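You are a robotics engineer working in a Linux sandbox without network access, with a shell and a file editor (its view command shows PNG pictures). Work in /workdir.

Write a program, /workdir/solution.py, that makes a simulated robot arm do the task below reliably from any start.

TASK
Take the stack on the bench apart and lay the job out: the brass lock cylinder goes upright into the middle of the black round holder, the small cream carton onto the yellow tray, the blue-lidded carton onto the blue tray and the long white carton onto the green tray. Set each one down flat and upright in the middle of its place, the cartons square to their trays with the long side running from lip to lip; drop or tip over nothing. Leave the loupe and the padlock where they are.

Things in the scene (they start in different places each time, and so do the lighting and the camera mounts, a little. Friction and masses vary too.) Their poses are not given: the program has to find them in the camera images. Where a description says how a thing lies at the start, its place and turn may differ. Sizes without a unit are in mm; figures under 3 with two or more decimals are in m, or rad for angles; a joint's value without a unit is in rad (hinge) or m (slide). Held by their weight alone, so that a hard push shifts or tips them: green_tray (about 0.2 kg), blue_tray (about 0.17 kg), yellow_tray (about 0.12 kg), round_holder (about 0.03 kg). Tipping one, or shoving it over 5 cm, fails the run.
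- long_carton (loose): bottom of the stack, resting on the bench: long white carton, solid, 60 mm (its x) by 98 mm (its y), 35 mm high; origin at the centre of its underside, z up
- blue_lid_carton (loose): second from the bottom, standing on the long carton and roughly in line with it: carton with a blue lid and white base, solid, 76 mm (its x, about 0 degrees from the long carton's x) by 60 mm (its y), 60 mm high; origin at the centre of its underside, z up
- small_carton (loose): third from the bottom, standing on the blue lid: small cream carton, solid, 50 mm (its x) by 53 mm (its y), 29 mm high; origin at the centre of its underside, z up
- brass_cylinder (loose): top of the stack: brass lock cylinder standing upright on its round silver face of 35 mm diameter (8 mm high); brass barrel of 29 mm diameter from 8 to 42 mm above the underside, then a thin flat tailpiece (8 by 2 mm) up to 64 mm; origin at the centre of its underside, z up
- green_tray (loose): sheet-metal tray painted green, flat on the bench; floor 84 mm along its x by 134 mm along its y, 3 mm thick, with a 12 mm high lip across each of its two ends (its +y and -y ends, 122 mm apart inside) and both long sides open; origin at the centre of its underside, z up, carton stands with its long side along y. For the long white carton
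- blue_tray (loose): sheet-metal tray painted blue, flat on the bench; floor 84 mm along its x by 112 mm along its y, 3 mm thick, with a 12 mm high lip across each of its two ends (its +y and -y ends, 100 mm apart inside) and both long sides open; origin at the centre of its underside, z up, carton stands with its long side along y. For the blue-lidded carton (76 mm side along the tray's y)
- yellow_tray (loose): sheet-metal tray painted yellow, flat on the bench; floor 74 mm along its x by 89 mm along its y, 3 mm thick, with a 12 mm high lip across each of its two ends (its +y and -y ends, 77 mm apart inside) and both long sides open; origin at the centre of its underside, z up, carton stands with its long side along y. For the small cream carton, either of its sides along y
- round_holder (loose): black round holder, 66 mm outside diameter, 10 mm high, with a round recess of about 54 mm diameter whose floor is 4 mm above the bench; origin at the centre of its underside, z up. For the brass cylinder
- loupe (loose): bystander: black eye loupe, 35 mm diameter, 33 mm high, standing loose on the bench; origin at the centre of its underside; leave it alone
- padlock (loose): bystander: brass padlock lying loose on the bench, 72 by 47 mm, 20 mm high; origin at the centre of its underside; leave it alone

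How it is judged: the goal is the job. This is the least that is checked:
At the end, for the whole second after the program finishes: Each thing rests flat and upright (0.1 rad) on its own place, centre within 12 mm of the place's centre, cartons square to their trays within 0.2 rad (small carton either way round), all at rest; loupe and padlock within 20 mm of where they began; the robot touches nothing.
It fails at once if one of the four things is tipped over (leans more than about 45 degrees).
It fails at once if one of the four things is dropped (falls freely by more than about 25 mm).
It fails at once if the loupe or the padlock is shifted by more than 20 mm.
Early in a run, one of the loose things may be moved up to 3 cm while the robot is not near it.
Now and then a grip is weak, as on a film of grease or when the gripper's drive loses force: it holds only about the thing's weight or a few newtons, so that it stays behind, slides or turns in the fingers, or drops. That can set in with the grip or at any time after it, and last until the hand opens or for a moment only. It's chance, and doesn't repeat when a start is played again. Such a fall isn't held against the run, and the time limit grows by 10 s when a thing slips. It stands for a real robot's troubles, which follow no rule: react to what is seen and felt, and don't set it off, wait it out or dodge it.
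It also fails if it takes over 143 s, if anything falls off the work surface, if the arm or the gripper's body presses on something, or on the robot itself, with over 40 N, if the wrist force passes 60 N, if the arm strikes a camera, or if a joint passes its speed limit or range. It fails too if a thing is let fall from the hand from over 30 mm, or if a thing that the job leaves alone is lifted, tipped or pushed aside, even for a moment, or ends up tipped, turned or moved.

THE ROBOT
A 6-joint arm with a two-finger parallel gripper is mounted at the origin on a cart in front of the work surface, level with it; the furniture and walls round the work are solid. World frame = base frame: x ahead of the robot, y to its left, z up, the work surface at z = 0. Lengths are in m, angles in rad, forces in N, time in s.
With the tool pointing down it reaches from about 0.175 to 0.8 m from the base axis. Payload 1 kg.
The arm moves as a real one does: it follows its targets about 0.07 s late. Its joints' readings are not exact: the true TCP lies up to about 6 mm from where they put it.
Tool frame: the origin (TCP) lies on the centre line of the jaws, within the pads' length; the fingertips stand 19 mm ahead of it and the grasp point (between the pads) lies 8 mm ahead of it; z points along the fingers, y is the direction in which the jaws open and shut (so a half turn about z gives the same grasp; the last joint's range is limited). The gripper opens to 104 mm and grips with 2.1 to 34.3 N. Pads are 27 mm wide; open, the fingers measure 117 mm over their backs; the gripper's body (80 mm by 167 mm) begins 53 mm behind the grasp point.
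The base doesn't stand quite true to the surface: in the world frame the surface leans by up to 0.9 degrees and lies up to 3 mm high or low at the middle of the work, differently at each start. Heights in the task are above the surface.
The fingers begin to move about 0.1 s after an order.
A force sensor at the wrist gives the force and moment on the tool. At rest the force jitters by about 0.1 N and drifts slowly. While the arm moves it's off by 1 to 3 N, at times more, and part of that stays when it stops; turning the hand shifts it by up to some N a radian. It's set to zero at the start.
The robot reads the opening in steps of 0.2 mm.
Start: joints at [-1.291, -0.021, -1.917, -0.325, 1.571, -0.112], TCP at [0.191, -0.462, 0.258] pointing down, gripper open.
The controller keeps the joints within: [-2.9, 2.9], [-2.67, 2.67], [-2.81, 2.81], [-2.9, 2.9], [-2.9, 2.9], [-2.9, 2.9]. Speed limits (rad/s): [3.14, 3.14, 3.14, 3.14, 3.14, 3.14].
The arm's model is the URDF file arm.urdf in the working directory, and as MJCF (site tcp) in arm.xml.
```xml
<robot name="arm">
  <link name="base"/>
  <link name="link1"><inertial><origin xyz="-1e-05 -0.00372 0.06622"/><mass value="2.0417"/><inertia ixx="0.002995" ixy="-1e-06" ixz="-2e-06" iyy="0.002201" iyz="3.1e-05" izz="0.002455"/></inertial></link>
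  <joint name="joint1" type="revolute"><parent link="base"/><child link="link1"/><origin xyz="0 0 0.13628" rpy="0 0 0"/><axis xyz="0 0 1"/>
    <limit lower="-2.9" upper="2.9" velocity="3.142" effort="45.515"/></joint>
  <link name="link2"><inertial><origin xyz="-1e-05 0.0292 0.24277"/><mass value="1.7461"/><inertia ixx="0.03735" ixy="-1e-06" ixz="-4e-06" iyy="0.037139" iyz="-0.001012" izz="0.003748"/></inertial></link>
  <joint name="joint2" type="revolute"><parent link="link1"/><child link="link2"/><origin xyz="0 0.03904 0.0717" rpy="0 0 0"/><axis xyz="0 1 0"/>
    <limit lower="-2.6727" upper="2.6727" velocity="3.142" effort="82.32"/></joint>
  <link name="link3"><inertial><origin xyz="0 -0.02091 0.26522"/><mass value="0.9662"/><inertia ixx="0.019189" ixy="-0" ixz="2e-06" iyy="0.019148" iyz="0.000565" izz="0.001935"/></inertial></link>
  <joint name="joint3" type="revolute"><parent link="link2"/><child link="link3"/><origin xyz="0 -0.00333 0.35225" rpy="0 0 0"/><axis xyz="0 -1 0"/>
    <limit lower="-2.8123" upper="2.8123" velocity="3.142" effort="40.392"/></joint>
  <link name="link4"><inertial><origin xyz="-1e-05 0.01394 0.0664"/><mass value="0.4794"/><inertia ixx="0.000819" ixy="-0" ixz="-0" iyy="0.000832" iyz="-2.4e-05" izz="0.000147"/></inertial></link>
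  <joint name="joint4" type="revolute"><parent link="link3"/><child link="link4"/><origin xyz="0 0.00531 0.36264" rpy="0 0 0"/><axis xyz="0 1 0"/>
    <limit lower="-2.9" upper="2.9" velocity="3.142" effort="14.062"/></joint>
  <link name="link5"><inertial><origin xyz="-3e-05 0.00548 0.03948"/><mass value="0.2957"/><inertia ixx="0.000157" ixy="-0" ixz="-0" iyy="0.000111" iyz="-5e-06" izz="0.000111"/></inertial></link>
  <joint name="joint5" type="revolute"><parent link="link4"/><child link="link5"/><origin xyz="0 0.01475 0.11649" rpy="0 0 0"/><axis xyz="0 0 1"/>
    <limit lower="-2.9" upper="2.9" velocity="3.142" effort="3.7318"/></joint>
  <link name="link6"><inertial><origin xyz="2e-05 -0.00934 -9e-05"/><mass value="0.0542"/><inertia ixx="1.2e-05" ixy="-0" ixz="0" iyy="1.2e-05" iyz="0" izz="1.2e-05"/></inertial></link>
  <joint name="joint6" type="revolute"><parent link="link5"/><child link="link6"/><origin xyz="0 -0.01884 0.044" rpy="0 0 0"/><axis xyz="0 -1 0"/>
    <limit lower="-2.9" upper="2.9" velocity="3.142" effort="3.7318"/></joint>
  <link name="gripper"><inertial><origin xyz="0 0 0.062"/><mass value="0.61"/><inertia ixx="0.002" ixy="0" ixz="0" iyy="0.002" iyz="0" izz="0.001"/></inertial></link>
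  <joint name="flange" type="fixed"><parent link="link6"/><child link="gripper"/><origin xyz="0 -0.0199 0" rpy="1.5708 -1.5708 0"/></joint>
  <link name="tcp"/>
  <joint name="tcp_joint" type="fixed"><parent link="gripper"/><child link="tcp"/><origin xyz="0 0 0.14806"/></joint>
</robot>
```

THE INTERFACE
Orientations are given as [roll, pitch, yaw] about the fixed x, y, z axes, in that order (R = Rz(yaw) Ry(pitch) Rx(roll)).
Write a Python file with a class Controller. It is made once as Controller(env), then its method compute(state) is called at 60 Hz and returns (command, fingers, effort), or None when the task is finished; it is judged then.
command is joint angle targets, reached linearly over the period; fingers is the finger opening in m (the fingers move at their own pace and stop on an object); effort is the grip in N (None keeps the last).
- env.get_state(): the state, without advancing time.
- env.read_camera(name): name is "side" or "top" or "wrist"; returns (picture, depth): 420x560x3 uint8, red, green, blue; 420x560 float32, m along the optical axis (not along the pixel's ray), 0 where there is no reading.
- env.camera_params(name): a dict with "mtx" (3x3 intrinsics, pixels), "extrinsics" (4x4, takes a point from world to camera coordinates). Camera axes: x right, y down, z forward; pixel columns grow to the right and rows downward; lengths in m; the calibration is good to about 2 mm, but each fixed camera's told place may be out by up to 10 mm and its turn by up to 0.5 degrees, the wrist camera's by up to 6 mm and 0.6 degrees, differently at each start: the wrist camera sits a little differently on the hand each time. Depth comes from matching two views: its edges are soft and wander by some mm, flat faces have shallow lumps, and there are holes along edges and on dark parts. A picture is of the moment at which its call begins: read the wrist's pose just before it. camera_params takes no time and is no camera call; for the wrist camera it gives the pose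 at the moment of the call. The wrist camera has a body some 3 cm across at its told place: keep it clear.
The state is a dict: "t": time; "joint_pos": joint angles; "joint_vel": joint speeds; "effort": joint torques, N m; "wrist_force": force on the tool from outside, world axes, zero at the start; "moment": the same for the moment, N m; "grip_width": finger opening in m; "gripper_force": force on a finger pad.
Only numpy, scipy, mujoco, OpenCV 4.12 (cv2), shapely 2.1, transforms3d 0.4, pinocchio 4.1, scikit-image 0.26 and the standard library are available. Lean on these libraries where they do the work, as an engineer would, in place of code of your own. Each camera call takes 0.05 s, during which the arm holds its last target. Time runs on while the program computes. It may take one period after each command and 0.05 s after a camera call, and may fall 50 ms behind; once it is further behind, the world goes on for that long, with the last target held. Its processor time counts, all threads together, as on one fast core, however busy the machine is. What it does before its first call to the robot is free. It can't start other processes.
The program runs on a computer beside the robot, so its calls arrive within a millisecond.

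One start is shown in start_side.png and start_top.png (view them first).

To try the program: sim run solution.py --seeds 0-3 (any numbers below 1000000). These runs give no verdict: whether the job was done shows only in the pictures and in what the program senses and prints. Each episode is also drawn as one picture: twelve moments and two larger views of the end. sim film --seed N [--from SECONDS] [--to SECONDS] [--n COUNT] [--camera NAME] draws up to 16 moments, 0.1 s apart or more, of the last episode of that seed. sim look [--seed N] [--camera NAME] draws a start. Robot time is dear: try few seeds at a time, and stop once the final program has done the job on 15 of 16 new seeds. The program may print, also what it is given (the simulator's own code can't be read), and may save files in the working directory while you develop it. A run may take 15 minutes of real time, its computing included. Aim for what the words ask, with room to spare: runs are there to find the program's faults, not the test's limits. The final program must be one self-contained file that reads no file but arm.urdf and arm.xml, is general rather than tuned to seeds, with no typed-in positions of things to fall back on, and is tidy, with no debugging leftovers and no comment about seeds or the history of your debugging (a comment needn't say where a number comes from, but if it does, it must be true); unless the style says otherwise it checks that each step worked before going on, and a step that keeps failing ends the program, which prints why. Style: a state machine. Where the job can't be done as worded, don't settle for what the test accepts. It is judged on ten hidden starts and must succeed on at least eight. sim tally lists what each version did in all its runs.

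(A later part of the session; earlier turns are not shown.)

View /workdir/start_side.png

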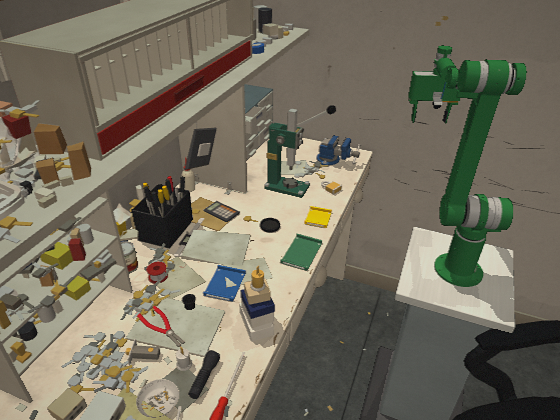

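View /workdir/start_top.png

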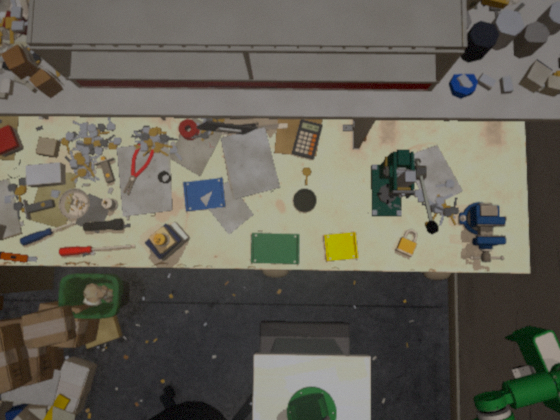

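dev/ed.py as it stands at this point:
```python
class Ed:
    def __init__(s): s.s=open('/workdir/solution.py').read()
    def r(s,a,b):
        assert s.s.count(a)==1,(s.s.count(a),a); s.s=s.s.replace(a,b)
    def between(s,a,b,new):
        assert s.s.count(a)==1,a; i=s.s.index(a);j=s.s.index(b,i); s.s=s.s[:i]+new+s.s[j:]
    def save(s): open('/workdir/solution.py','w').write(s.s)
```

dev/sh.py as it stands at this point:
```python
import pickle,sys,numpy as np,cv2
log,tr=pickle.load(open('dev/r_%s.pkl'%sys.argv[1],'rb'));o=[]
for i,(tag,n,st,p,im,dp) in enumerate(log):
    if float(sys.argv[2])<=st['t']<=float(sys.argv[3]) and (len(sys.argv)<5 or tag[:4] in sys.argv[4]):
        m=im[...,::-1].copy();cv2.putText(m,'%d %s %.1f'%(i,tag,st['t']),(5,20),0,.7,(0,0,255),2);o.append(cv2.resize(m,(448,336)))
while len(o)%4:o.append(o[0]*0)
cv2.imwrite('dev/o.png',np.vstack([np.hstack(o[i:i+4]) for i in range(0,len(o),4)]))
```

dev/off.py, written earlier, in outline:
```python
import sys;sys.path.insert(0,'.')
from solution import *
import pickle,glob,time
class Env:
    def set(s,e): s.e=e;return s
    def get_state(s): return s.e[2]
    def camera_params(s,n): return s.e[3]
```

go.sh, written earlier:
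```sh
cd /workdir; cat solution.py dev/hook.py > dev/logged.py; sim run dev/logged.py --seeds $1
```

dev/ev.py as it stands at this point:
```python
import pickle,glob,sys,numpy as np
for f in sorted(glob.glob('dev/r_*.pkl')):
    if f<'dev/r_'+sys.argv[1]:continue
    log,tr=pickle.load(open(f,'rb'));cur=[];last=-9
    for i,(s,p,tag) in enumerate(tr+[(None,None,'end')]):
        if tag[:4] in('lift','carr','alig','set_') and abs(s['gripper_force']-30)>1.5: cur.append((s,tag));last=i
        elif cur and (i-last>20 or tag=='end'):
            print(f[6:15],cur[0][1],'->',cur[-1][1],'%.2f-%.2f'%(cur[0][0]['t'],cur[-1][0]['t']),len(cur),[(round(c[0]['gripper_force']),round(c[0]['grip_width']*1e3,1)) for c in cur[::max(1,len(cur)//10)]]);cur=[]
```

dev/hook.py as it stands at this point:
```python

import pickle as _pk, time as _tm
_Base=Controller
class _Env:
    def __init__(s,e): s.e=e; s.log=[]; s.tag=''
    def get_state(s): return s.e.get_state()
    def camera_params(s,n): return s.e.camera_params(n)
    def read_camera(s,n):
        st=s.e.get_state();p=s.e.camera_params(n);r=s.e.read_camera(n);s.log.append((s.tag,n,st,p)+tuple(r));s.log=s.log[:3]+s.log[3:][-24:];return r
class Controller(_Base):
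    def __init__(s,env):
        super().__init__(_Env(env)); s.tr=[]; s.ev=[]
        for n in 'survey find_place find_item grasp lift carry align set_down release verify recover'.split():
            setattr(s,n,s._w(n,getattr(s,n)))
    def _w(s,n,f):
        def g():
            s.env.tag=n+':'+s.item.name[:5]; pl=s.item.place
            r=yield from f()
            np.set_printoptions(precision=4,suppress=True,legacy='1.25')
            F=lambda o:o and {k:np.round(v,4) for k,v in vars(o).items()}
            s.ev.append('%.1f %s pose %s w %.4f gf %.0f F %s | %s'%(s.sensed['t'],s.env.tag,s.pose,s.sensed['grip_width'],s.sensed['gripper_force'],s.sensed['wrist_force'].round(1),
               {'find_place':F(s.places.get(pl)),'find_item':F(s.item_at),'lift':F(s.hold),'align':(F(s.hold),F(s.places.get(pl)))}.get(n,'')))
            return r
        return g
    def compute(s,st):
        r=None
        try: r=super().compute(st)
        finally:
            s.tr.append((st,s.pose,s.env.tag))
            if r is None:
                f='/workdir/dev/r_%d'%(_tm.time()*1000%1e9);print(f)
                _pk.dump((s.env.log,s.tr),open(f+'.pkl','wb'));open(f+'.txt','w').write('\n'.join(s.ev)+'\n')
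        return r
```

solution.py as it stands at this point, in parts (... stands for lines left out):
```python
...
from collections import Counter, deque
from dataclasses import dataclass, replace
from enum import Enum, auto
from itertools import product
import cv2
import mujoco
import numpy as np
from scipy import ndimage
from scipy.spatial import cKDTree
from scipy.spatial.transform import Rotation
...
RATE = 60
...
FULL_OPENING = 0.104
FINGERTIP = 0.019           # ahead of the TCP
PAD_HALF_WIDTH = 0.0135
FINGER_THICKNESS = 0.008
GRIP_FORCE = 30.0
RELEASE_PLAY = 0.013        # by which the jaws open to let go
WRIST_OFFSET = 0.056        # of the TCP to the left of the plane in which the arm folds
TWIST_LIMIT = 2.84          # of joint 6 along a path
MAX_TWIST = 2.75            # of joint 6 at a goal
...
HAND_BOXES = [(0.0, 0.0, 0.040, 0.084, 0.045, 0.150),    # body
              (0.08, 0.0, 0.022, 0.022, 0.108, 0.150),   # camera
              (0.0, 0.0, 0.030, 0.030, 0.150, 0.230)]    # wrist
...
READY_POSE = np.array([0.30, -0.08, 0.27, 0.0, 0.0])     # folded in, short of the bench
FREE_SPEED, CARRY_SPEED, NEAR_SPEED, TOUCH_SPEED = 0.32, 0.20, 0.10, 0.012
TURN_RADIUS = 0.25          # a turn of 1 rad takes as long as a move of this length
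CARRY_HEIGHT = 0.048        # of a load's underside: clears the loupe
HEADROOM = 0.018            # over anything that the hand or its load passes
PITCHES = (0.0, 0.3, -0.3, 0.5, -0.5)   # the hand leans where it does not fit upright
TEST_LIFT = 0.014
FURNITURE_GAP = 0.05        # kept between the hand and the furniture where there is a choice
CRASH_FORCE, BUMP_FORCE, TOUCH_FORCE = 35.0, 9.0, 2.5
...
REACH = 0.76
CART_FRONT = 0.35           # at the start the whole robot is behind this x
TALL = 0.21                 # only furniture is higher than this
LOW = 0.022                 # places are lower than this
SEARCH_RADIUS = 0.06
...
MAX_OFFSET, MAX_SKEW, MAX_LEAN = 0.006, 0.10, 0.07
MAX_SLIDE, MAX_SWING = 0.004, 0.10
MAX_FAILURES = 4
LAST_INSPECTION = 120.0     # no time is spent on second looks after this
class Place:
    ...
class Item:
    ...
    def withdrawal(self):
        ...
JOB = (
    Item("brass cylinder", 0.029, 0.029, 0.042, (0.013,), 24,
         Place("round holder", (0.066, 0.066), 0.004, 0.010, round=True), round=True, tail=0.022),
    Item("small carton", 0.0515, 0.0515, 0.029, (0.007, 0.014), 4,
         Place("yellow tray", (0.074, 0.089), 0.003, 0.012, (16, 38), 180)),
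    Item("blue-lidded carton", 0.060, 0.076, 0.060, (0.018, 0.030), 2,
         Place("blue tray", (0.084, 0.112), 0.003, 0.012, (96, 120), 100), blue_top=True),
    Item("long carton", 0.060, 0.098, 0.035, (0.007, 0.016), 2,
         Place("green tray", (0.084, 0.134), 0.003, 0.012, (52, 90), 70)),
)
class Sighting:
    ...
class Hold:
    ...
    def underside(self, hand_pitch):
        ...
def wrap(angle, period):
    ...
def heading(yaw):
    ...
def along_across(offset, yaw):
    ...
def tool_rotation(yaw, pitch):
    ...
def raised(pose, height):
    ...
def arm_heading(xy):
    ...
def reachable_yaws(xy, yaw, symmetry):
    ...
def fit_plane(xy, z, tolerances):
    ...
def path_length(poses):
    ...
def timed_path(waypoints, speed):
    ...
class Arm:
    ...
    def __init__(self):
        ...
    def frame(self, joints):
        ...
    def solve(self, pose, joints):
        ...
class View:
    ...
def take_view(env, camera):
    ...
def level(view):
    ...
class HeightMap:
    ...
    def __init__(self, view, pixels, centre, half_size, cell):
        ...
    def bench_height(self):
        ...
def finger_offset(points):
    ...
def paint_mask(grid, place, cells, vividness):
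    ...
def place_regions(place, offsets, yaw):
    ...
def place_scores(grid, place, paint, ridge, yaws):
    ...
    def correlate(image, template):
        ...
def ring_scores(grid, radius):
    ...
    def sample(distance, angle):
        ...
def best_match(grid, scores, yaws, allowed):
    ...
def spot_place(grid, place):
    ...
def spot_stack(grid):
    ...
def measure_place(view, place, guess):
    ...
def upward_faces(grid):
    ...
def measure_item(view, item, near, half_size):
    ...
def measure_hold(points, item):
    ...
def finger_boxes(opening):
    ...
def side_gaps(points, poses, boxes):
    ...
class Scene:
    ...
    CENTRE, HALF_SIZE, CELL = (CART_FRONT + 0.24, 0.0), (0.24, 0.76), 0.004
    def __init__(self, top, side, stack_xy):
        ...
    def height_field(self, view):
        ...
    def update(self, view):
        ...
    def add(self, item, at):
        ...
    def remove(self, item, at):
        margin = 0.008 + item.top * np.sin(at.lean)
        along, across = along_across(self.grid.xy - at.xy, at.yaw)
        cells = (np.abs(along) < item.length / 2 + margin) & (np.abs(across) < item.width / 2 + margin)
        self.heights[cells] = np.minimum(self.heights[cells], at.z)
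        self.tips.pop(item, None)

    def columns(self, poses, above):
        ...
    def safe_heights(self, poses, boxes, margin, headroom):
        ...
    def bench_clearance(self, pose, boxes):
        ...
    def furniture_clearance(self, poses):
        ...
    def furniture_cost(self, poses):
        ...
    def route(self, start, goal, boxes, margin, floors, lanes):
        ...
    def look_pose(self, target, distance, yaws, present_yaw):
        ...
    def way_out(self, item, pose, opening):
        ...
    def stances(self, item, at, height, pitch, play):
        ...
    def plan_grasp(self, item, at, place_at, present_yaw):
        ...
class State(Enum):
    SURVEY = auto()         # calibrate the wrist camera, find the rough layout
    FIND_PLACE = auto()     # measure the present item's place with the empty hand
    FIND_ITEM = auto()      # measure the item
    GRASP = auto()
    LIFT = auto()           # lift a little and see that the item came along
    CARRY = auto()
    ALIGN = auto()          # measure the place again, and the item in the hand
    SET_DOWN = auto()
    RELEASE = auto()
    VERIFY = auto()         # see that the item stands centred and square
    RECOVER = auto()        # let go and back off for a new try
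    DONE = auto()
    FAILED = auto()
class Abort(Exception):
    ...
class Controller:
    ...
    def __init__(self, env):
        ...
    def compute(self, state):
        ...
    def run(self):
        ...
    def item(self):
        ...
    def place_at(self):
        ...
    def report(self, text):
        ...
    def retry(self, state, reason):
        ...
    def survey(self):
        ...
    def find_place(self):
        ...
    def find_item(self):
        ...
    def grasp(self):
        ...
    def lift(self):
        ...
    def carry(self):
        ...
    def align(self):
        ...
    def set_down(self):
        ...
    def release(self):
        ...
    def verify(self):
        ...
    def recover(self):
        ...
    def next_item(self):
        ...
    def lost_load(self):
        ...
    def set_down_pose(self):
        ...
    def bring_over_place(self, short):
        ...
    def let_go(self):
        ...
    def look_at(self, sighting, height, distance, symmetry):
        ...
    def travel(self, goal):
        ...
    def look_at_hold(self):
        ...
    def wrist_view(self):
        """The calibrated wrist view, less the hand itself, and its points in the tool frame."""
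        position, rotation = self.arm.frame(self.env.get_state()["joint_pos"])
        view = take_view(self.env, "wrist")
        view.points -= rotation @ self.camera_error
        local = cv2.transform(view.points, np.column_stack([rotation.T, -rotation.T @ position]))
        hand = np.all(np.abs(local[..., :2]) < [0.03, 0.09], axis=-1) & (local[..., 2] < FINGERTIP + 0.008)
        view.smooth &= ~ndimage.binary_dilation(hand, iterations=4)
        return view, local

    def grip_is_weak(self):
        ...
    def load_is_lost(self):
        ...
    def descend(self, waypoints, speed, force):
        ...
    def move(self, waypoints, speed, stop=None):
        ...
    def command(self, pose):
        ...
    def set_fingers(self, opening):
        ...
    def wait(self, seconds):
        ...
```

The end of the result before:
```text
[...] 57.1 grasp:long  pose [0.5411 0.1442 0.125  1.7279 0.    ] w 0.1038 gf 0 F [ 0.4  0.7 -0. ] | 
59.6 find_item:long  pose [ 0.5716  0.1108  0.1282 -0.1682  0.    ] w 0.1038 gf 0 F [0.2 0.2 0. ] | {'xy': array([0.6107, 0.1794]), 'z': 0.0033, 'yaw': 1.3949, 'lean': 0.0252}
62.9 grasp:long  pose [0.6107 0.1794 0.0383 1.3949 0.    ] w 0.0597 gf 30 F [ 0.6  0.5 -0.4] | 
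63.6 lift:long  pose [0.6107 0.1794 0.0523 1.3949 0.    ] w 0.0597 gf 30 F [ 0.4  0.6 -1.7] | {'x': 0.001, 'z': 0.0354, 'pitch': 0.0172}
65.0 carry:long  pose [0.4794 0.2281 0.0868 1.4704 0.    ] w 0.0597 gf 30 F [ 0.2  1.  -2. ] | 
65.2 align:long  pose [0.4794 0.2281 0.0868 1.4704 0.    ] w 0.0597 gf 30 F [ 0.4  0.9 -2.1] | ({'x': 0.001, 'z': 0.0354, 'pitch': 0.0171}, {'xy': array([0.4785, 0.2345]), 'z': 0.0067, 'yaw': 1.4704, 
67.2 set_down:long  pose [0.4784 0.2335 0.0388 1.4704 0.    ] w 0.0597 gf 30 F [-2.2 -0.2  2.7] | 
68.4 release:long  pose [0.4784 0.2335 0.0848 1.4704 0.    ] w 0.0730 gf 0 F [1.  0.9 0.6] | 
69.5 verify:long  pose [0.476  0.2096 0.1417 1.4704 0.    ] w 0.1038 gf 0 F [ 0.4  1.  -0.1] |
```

```bash
cd /workdir/dev; python3 - <<'E'
from ed import Ed
e=Ed()
e.between("        cells = (np.abs(along) < item.length / 2 + margin)","        self.tips.pop",'''        outside = np.maximum(np.abs(along) - item.length / 2, np.abs(across) - item.width / 2)
        np.minimum(self.heights, at.z, out=self.heights, where=outside < margin)
        # Lone high cells beside it are left from rougher views of the item itself.
        neighbours = ndimage.rank_filter(self.heights, -3, size=3)
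        np.minimum(self.heights, neighbours, out=self.heights, where=outside < margin + 0.015)
''')
e.r("< [0.03, 0.09]","< [0.05, 0.09]")
e.save()
E
cd ..; awk 'length>120' solution.py; sed -n 1,135p solution.py; md5sum solution.py; sim run solution.py --seeds 2000-2007 | tee dev/final_a.txt
```

```text
"""Take the stack on the bench apart and set each thing down on its own place.

The fixed cameras give a rough layout and the obstacles. The wrist camera,
calibrated against the fingers, makes every measurement that a grasp or a
set-down relies on. `Controller` is the state machine.

A hand pose is the array [x, y, z, yaw, pitch] of the TCP: yaw is the heading of
the tool's x axis (the camera's side), pitch a turn about the jaws' axis.
"""
from collections import Counter, deque
from dataclasses import dataclass, replace
from enum import Enum, auto
from itertools import product

import cv2
import mujoco
import numpy as np
from scipy import ndimage
from scipy.spatial import cKDTree
from scipy.spatial.transform import Rotation

cv2.setNumThreads(1)

RATE = 60

# The hand
FULL_OPENING = 0.104
FINGERTIP = 0.019           # ahead of the TCP
PAD_HALF_WIDTH = 0.0135
FINGER_THICKNESS = 0.008
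GRIP_FORCE = 30.0
RELEASE_PLAY = 0.013        # by which the jaws open to let go
WRIST_OFFSET = 0.056        # of the TCP to the left of the plane in which the arm folds
TWIST_LIMIT = 2.84          # of joint 6 along a path
MAX_TWIST = 2.75            # of joint 6 at a goal
# Boxes about the TCP: centre x, centre y, half x, half y, bottom, top
HAND_BOXES = [(0.0, 0.0, 0.040, 0.084, 0.045, 0.150),    # body
              (0.08, 0.0, 0.022, 0.022, 0.108, 0.150),   # camera
              (0.0, 0.0, 0.030, 0.030, 0.150, 0.230)]    # wrist

# Motion
READY_POSE = np.array([0.30, -0.08, 0.27, 0.0, 0.0])     # folded in, short of the bench
FREE_SPEED, CARRY_SPEED, NEAR_SPEED, TOUCH_SPEED = 0.32, 0.20, 0.10, 0.012
TURN_RADIUS = 0.25          # a turn of 1 rad takes as long as a move of this length
CARRY_HEIGHT = 0.048        # of a load's underside: clears the loupe
HEADROOM = 0.018            # over anything that the hand or its load passes
PITCHES = (0.0, 0.3, -0.3, 0.5, -0.5)   # the hand leans where it does not fit upright
TEST_LIFT = 0.014
FURNITURE_GAP = 0.05        # kept between the hand and the furniture where there is a choice
CRASH_FORCE, BUMP_FORCE, TOUCH_FORCE = 35.0, 9.0, 2.5

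# Vision
REACH = 0.76
CART_FRONT = 0.35           # at the start the whole robot is behind this x
TALL = 0.21                 # only furniture is higher than this
LOW = 0.022                 # places are lower than this
SEARCH_RADIUS = 0.06

# Checks
MAX_OFFSET, MAX_SKEW, MAX_LEAN = 0.006, 0.10, 0.07
MAX_SLIDE, MAX_SWING = 0.004, 0.10
MAX_FAILURES = 4
LAST_INSPECTION = 120.0     # no time is spent on second looks after this


@dataclass(frozen=True)
class Place:
    name: str
    size: tuple             # across, and from lip to lip
    floor: float
    rim: float
    hue: tuple = None       # OpenCV hue range of the paint; None is black
    saturation: int = 0     # least saturation of the paint in the top camera
    round: bool = False


@dataclass(frozen=True)
class Item:
    name: str
    width: float            # of the top face; the jaws close across it
    length: float
    top: float              # height of the top face
    tip_heights: tuple      # where the fingertips may be, above the underside
    symmetry: int           # equivalent headings in a full turn
    place: Place
    round: bool = False
    blue_top: bool = False
    tail: float = 0.0       # of a part on the top face too thin to show in depth

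    @property
    def withdrawal(self):
        """How far the hand must rise from a grasp to be clear of the item."""
        return self.top + self.tail - min(self.tip_heights) + HEADROOM


JOB = (
    Item("brass cylinder", 0.029, 0.029, 0.042, (0.013,), 24,
         Place("round holder", (0.066, 0.066), 0.004, 0.010, round=True), round=True, tail=0.022),
    Item("small carton", 0.0515, 0.0515, 0.029, (0.007, 0.014), 4,
         Place("yellow tray", (0.074, 0.089), 0.003, 0.012, (16, 38), 180)),
    Item("blue-lidded carton", 0.060, 0.076, 0.060, (0.018, 0.030), 2,
         Place("blue tray", (0.084, 0.112), 0.003, 0.012, (96, 120), 100), blue_top=True),
    Item("long carton", 0.060, 0.098, 0.035, (0.007, 0.016), 2,
         Place("green tray", (0.084, 0.134), 0.003, 0.012, (52, 90), 70)),
)


@dataclass
class Sighting:
    """Centre of an item's underside or of a place's floor, and its long side's heading."""
    xy: np.ndarray
    z: float = 0.0
    yaw: float = 0.0
    lean: float = 0.0


@dataclass
class Hold:
    """Centre of the held item's underside in the tool frame, and its turn in the jaws."""
    x: float
    z: float
    pitch: float

    def underside(self, hand_pitch):
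        """How far that centre is ahead of the TCP, along the hand's heading, and below it."""
        ahead, _, up = tool_rotation(0, hand_pitch) @ [self.x, 0, self.z]
        return ahead, -up


# ---------------------------------------------------------------- geometry

def wrap(angle, period):
    return (angle + period / 2) % period - period / 2


3aa6f498c2f6ac9be038a548e0497d50  solution.py
seed 2000: ran (109.92 s, 5.03 s of it while the program computed)
  peaks (forces smoothed over 0.04 s; joint_speed as a share of its limit): {'wrist_N': 4.41, 'joint_speed': 0.48}
  printed:
    [  20.6 s] brass cylinder on the round holder: 1.1 mm off centre, 0.00 rad off square, leaning 0.03 rad
    [  34.1 s] small carton on the yellow tray: 1.0 mm off centre, 0.01 rad off square, leaning 0.02 rad
    [  39.3 s] blue-lidded carton: it is not to be seen standing upright; trying again
    [  52.2 s] blue-lidded carton: it is not standing on its place; trying again
    [  63.9 s] blue-lidded carton: it is not standing on its place; trying again
    [  75.7 s] blue-lidded carton: it is not standing on its place; trying again
    [  87.6 s] blue-lidded carton on the blue tray: 2.4 mm off centre, 0.01 rad off square, leaning 0.00 rad
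    [  98.3 s] long carton: slid 6 mm in the fingers
    [ 102.3 s] long carton: the green tray cannot be made out under it; trying again
    [ 106.0 s] long carton on the green tray: 1.7 mm off centre, 0.00 rad off square, leaning 0.02 rad
    [ 108.6 s] giving up on the blue-lidded carton: it is not standing on its place, 4 times
    [ 108.6 s] job NOT done
seed 2001: ran (68.11 s, 4.39 s of it while the program computed)
  peaks (forces smoothed over 0.04 s; joint_speed as a share of its limit): {'wrist_N': 4.18, 'joint_speed': 0.57}
  printed:
    [  18.9 s] brass cylinder on the round holder: 1.1 mm off centre, 0.00 rad off square, leaning 0.03 rad
    [  33.9 s] small carton on the yellow tray: 1.1 mm off centre, 0.02 rad off square, leaning 0.01 rad
    [  45.9 s] blue-lidded carton on the blue tray: 2.1 mm off centre, 0.04 rad off square, leaning 0.01 rad
    [  60.7 s] long carton on the green tray: 0.7 mm off centre, 0.01 rad off square, leaning 0.01 rad
    [  62.6 s] blue-lidded carton on the blue tray: 2.9 mm off centre, 0.00 rad off square, leaning 0.01 rad
    [  64.4 s] small carton on the yellow tray: 0.3 mm off centre, 0.01 rad off square, leaning 0.01 rad
    [  66.7 s] brass cylinder on the round holder: 3.8 mm off centre, 0.00 rad off square, leaning 0.01 rad
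    [  66.7 s] job done
seed 2002: ran (71.83 s, 3.98 s of it while the program computed)
  peaks (forces smoothed over 0.04 s; joint_speed as a share of its limit): {'wrist_N': 4.2, 'joint_speed': 0.66}
  printed:
    [  19.1 s] brass cylinder on the round holder: 0.4 mm off centre, 0.00 rad off square, leaning 0.00 rad
    [  36.7 s] small carton on the yellow tray: 2.8 mm off centre, 0.00 rad off square, leaning 0.00 rad
    [  50.3 s] blue-lidded carton on the blue tray: 0.7 mm off centre, 0.02 rad off square, leaning 0.00 rad
    [  63.7 s] long carton on the green tray: 1.9 mm off centre, 0.01 rad off square, leaning 0.00 rad
    [  65.3 s] blue-lidded carton on the blue tray: 1.1 mm off centre, 0.01 rad off square, leaning 0.00 rad
    [  67.4 s] small carton on the yellow tray: 3.2 mm off centre, 0.00 rad off square, leaning 0.00 rad
    [  70.4 s] brass cylinder on the round holder: 0.6 mm off centre, 0.00 rad off square, leaning 0.00 rad
    [  70.4 s] job done
seed 2003: ran (70.15 s, 4.43 s of it while the program computed)
  peaks (forces smoothed over 0.04 s; joint_speed as a share of its limit): {'wrist_N': 3.37, 'joint_speed': 0.49}
  printed:
    [  19.6 s] brass cylinder on the round holder: 0.9 mm off centre, 0.00 rad off square, leaning 0.02 rad
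    [  34.3 s] small carton on the yellow tray: 1.9 mm off centre, 0.05 rad off square, leaning 0.01 rad
    [  49.0 s] blue-lidded carton on the blue tray: 1.9 mm off centre, 0.00 rad off square, leaning 0.01 rad
    [  62.1 s] long carton on the green tray: 1.0 mm off centre, 0.02 rad off square, leaning 0.01 rad
    [  64.0 s] blue-lidded carton on the blue tray: 2.3 mm off centre, 0.00 rad off square, leaning 0.01 rad
    [  66.4 s] small carton on the yellow tray: 2.2 mm off centre, 0.05 rad off square, leaning 0.00 rad
    [  68.7 s] brass cylinder on the round holder: 1.7 mm off centre, 0.00 rad off square, leaning 0.03 rad
    [  68.7 s] job done
seed 2004: ran (69.05 s, 4.05 s of it while the program computed)
  peaks (forces smoothed over 0.04 s; joint_speed as a share of its limit): {'wrist_N': 4.62, 'joint_speed': 0.43}
  printed:
    [  17.3 s] brass cylinder on the round holder: 2.6 mm off centre, 0.00 rad off square, leaning 0.01 rad
    [  30.6 s] small carton on the yellow tray: 0.3 mm off centre, 0.00 rad off square, leaning 0.01 rad
    [  45.5 s] blue-lidded carton on the blue tray: 2.2 mm off centre, 0.02 rad off square, leaning 0.01 rad
    [  61.0 s] long carton on the green tray: 0.9 mm off centre, 0.02 rad off square, leaning 0.01 rad
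    [  63.1 s] blue-lidded carton on the blue tray: 1.7 mm off centre, 0.03 rad off square, leaning 0.01 rad
    [  65.0 s] small carton on the yellow tray: 0.4 mm off centre, 0.00 rad off square, leaning 0.01 rad
    [  67.6 s] brass cylinder on the round holder: 2.8 mm off centre, 0.00 rad off square, leaning 0.01 rad
    [  67.6 s] job done
seed 2005: ran (71.53 s, 4.72 s of it while the program computed)
  peaks (forces smoothed over 0.04 s; joint_speed as a share of its limit): {'wrist_N': 3.71, 'joint_speed': 0.47}
  printed:
    [  21.2 s] brass cylinder on the round holder: 3.4 mm off centre, 0.00 rad off square, leaning 0.03 rad
    [  36.5 s] small carton on the yellow tray: 0.9 mm off centre, 0.01 rad off square, leaning 0.03 rad
    [  51.3 s] blue-lidded carton on the blue tray: 2.5 mm off centre, 0.00 rad off square, leaning 0.03 rad
    [  64.5 s] long carton on the green tray: 2.2 mm off centre, 0.01 rad off square, leaning 0.03 rad
    [  66.2 s] blue-lidded carton on the blue tray: 2.4 mm off centre, 0.00 rad off square, leaning 0.03 rad
    [  67.8 s] small carton on the yellow tray: 0.0 mm off centre, 0.01 rad off square, leaning 0.03 rad
    [  70.1 s] brass cylinder on the round holder: 2.4 mm off centre, 0.00 rad off square, leaning 0.03 rad
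    [  70.1 s] job done
seed 2006: ran (67.79 s, 4.41 s of it while the program computed)
  peaks (forces smoothed over 0.04 s; joint_speed as a share of its limit): {'wrist_N': 3.63, 'joint_speed': 0.43}
  printed:
    [  16.4 s] brass cylinder on the round holder: 2.0 mm off centre, 0.00 rad off square, leaning 0.02 rad
    [  29.8 s] small carton on the yellow tray: 1.2 mm off centre, 0.02 rad off square, leaning 0.00 rad
    [  44.8 s] blue-lidded carton on the blue tray: 1.2 mm off centre, 0.01 rad off square, leaning 0.00 rad
    [  59.7 s] long carton on the green tray: 1.0 mm off centre, 0.00 rad off square, leaning 0.00 rad
    [  62.4 s] blue-lidded carton on the blue tray: 0.8 mm off centre, 0.01 rad off square, leaning 0.00 rad
    [  64.5 s] small carton on the yellow tray: 0.9 mm off centre, 0.00 rad off square, leaning 0.01 rad
    [  66.3 s] brass cylinder on the round holder: 1.7 mm off centre, 0.00 rad off square, leaning 0.01 rad
    [  66.3 s] job done
seed 2007: ran (81.54 s, 5.33 s of it while the program computed)
  peaks (forces smoothed over 0.04 s; joint_speed as a share of its limit): {'wrist_N': 4.92, 'joint_speed': 0.53}
  printed:
    [  12.8 s] brass cylinder: it slipped on lifting; trying again
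    [  28.0 s] brass cylinder on the round holder: 0.7 mm off centre, 0.00 rad off square, leaning 0.01 rad
    [  46.1 s] small carton on the yellow tray: 1.8 mm off centre, 0.01 rad off square, leaning 0.02 rad
    [  61.1 s] blue-lidded carton on the blue tray: 1.8 mm off centre, 0.01 rad off square, leaning 0.02 rad
    [  73.2 s] long carton on the green tray: 2.5 mm off centre, 0.00 rad off square, leaning 0.02 rad
    [  75.0 s] blue-lidded carton on the blue tray: 2.3 mm off centre, 0.00 rad off square, leaning 0.02 rad
    [  77.9 s] small carton on the yellow tray: 0.7 mm off centre, 0.01 rad off square, leaning 0.02 rad
    [  80.1 s] brass cylinder on the round holder: 2.6 mm off centre, 0.00 rad off square, leaning 0.03 rad
    [  80.1 s] job done
seed 2000 drawn, picture: /workdir/pics/film_39_2000.png
seed 2001 drawn, picture: /workdir/pics/film_39_2001.png
seed 2002 drawn, picture: /workdir/pics/film_39_2002.png
seed 2003 drawn, picture: /workdir/pics/film_39_2003.png
seed 2004 drawn, picture: /workdir/pics/film_39_2004.png
seed 2005 drawn, picture: /workdir/pics/film_39_2005.png
seed 2006 drawn, picture: /workdir/pics/film_39_2006.png
seed 2007 drawn, picture: /workdir/pics/film_39_2007.png
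8 run
```

```bash
cd /workdir; sed -i "s/s.log=s.log\[:3\]+s.log\[3:\]\[-24:\]/s.log=s.log[:3]+[l for l in s.log[3:] if l[0][:6] in ('verify','find_i')][-24:]/" dev/hook.py; sh dev/go.sh 2000; f=$(ls -t dev/r_*.txt | head -1); python3 dev/sh.py ${f:6:9} 0 200 find,veri
cat > dev/l6.py <<'E'
import sys;sys.path[:0]=['.','dev']
from off import *
np.set_printoptions(precision=1)
for f in sorted(glob.glob('dev/r_*.pkl')):
  log,tr=pickle.load(open(f,'rb'));env=Env();c=Controller(env);print(f)
  for e in log[3:]:
    if e[0] in('verify:blue-','find_item:blue-'):
        env.set(e);v,l=c.wrist_view();p,R=c.arm.frame(e[2]['joint_pos']);g=HeightMap(v,v.smooth,(p+.025*R[:,0])[:2],.13,.001)
        r=[(np.sort(cv2.minAreaRect(np.float32(g.xy[F]))[1])*1e3,np.median(g.rgb[F],axis=0)) for F,pl in upward_faces(g)]
        print('   ',e[0],round(e[2]['t']),*min(r,key=lambda a:abs(a[0]-[60,76]).max()),'bench',np.percentile(g.rgb[abs(g.z)<.015],80,axis=0),'holes',(~v.measured).sum())
E
python3 dev/l6.py
```

View /workdir/dev/o.png

```text
seed 2000: ran (88.47 s, 4.97 s of it while the program computed)
  peaks (forces smoothed over 0.04 s; joint_speed as a share of its limit): {'wrist_N': 3.4, 'joint_speed': 0.53}
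  printed:
    [  20.6 s] brass cylinder on the round holder: 0.6 mm off centre, 0.00 rad off square, leaning 0.03 rad
    [  35.7 s] small carton on the yellow tray: 0.9 mm off centre, 0.01 rad off square, leaning 0.02 rad
    [  40.9 s] blue-lidded carton: it is not to be seen standing upright; trying again
    [  53.7 s] blue-lidded carton: it is not standing on its place; trying again
    [  65.4 s] blue-lidded carton on the blue tray: 1.9 mm off centre, 0.01 rad off square, leaning 0.00 rad
    [  80.4 s] long carton on the green tray: 1.8 mm off centre, 0.00 rad off square, leaning 0.01 rad
    [  82.9 s] blue-lidded carton on the blue tray: 2.3 mm off centre, 0.01 rad off square, leaning 0.00 rad
    [  84.4 s] small carton on the yellow tray: 2.1 mm off centre, 0.02 rad off square, leaning 0.01 rad
    [  86.9 s] brass cylinder on the round holder: 2.2 mm off centre, 0.00 rad off square, leaning 0.00 rad
    [  86.9 s] job done
    /workdir/dev/r_220839651
seed 2000 drawn, picture: /workdir/pics/film_40_2000.png
1 run
dev/r_216078762.pkl
    find_item:blue- 40 [60.5 74.3] [45. 44. 52.] bench [208. 194. 167.] holes 5221
    verify:blue- 51 [58.9 75.6] [43. 42. 49.] bench [201. 186. 160.] holes 4453
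dev/r_216085742.pkl
    find_item:blue- 43 [59.4 74.3] [50. 57. 90.] bench [214. 204. 182.] holes 6765
    verify:blue- 54 [59.  74.7] [38. 44. 71.] bench [189. 178. 157.] holes 4840
dev/r_216337680.pkl
    find_item:blue- 41 [61.1 73.8] [47. 51. 78.] bench [195. 199. 182.] holes 7073
    verify:blue- 53 [58. 74.] [43. 49. 76.] bench [179. 182. 166.] holes 4656
    verify:blue- 72 [59. 74.] [43. 49. 75.] bench [178. 181. 165.] holes 4678
dev/r_216339995.pkl
    find_item:blue- 42 [59.  75.1] [28. 33. 51.] bench [201. 205. 181.] holes 6429
    verify:blue- 53 [58.8 74.3] [34. 39. 58.] bench [213. 216. 194.] holes 6820
    verify:blue- 72 [58.7 74.2] [33. 39. 58.] bench [213. 217. 194.] holes 6517
dev/r_216343685.pkl
    find_item:blue- 45 [59.8 73.6] [25. 28. 41.] bench [204. 195. 174.] holes 6715
    verify:blue- 56 [59. 74.] [54. 62. 95.] bench [221. 211. 190.] holes 5973
    verify:blue- 71 [58. 74.] [54. 62. 95.] bench [220. 210. 189.] holes 5831
dev/r_216351330.pkl
    find_item:blue- 44 [58.3 74. ] [39. 47. 78.] bench [183. 184. 167.] holes 6780
    verify:blue- 56 [59.2 75.5] [40. 48. 79.] bench [183. 182. 164.] holes 3753
    verify:blue- 78 [59.3 75.7] [39. 46. 77.] bench [180. 180. 162.] holes 4479
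dev/r_216407030.pkl
    find_item:blue- 38 [59.7 73.5] [48. 53. 79.] bench [209. 212. 183.] holes 5490
dev/r_216434345.pkl
    find_item:blue- 38 [59.  74.1] [57. 60. 79.] bench [202. 199. 178.] holes 5823
    verify:blue- 48 [59.7 75.6] [47. 50. 70.] bench [182. 179. 159.] holes 4742
    verify:blue- 63 [58.8 75.6] [46. 49. 69.] bench [180. 178. 157.] holes 4982
dev/r_216434454.pkl
    find_item:blue- 38 [58.1 73.6] [35. 41. 68.] bench [189. 185. 165.] holes 7386
    verify:blue- 52 [58.7 74.8] [32. 37. 61.] bench [185. 174. 155.] holes 6509
    verify:blue- 71 [58.5 74.1] [32. 38. 61.] bench [185. 174. 155.] holes 6214
dev/r_216440520.pkl
    find_item:blue- 39 [59.6 73. ] [24. 27. 41.] bench [190. 178. 152.] holes 6610
    verify:blue- 50 [59.4 74.7] [45. 51. 77.] bench [205. 193. 166.] holes 6765
    verify:blue- 70 [59.5 74.9] [45. 51. 76.] bench [204. 191. 165.] holes 6891
dev/r_218165336.pkl
    find_item:blue- 43 [58.1 75.6] [38. 44. 71.] bench [191. 181. 159.] holes 6827
    verify:blue- 52 [59.6 74.3] [38. 44. 71.] bench [191. 181. 159.] holes 6251
    verify:blue- 67 [59.  74.8] [38. 44. 71.] bench [190. 180. 159.] holes 6655
dev/r_218232093.pkl
    find_item:blue- 47 [59.  75.6] [36. 42. 68.] bench [188. 177. 157.] holes 5809
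    find_item:blue- 49 [60.8 75.7] [38. 44. 72.] bench [193. 183. 162.] holes 5516
    find_item:blue- 52 [60.  74.4] [38. 44. 71.] bench [192. 182. 161.] holes 6689
    find_item:blue- 55 [61.2 75.6] [37. 44. 71.] bench [192. 181. 161.] holes 5308
dev/r_218348588.pkl
    find_item:blue- 39 [59.2 75.1] [31. 36. 58.] bench [166. 161. 136.] holes 7417
    verify:blue- 50 [58.6 74. ] [36. 40. 63.] bench [182. 175. 150.] holes 6609
    verify:blue- 72 [59.3 74.4] [35. 40. 62.] bench [181. 174. 149.] holes 6552
dev/r_218577104.pkl
    find_item:blue- 41 [60.4 72.8] [39. 45. 73.] bench [194. 183. 163.] holes 5737
    verify:blue- 52 [59. 74.] [51. 59. 92.] bench [223. 213. 192.] holes 7104
    verify:blue- 69 [61. 75.] [51. 59. 92.] bench [223. 213. 192.] holes 6961
dev/r_219185793.pkl
    find_item:blue- 40 [59.6 74. ] [35. 41. 64.] bench [180. 169. 147.] holes 5975
    verify:blue- 51 [59. 75.] [48. 54. 83.] bench [210. 199. 176.] holes 6280
    verify:blue- 71 [58. 74.] [47. 54. 83.] bench [211. 200. 177.] holes 6249
dev/r_219269706.pkl
    find_item:blue- 37 [60.6 73.5] [41. 48. 77.] bench [198. 189. 168.] holes 7707
    verify:blue- 49 [59.8 74.5] [20. 24. 37.] bench [191. 183. 161.] holes 7663
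    verify:blue- 66 [59.7 75.5] [20. 24. 37.] bench [191. 183. 162.] holes 7488
dev/r_219611022.pkl
dev/r_219938885.pkl
dev/r_220310372.pkl
    find_item:blue- 42 [59.9 74.4] [29. 33. 52.] bench [205. 197. 175.] holes 6185
    verify:blue- 53 [58.5 75.3] [25. 29. 47.] bench [197. 190. 168.] holes 5262
    verify:blue- 72 [59.1 75.9] [25. 29. 47.] bench [197. 190. 168.] holes 5394
dev/r_220839651.pkl
    find_item:blue- 40 [61.6 74.2] [53. 50. 50.] bench [193. 179. 153.] holes 4166
    find_item:blue- 41 [59.7 73.9] [51. 48. 46.] bench [176. 162. 137.] holes 5157
    find_item:blue- 43 [58.8 76.1] [61.  58.5 71. ] bench [196. 182. 156.] holes 5202
    verify:blue- 54 [59. 75.] [63. 62. 62.] bench [208. 193. 166.] holes 2854
    find_item:blue- 56 [61. 74.] [56. 56. 75.] bench [193. 180. 154.] holes 2610
    verify:blue- 65 [59. 75.] [47. 50. 71.] bench [195. 181. 154.] holes 3926
    verify:blue- 83 [60. 75.] [47. 51. 72.] bench [195. 180. 154.] holes 4047
```

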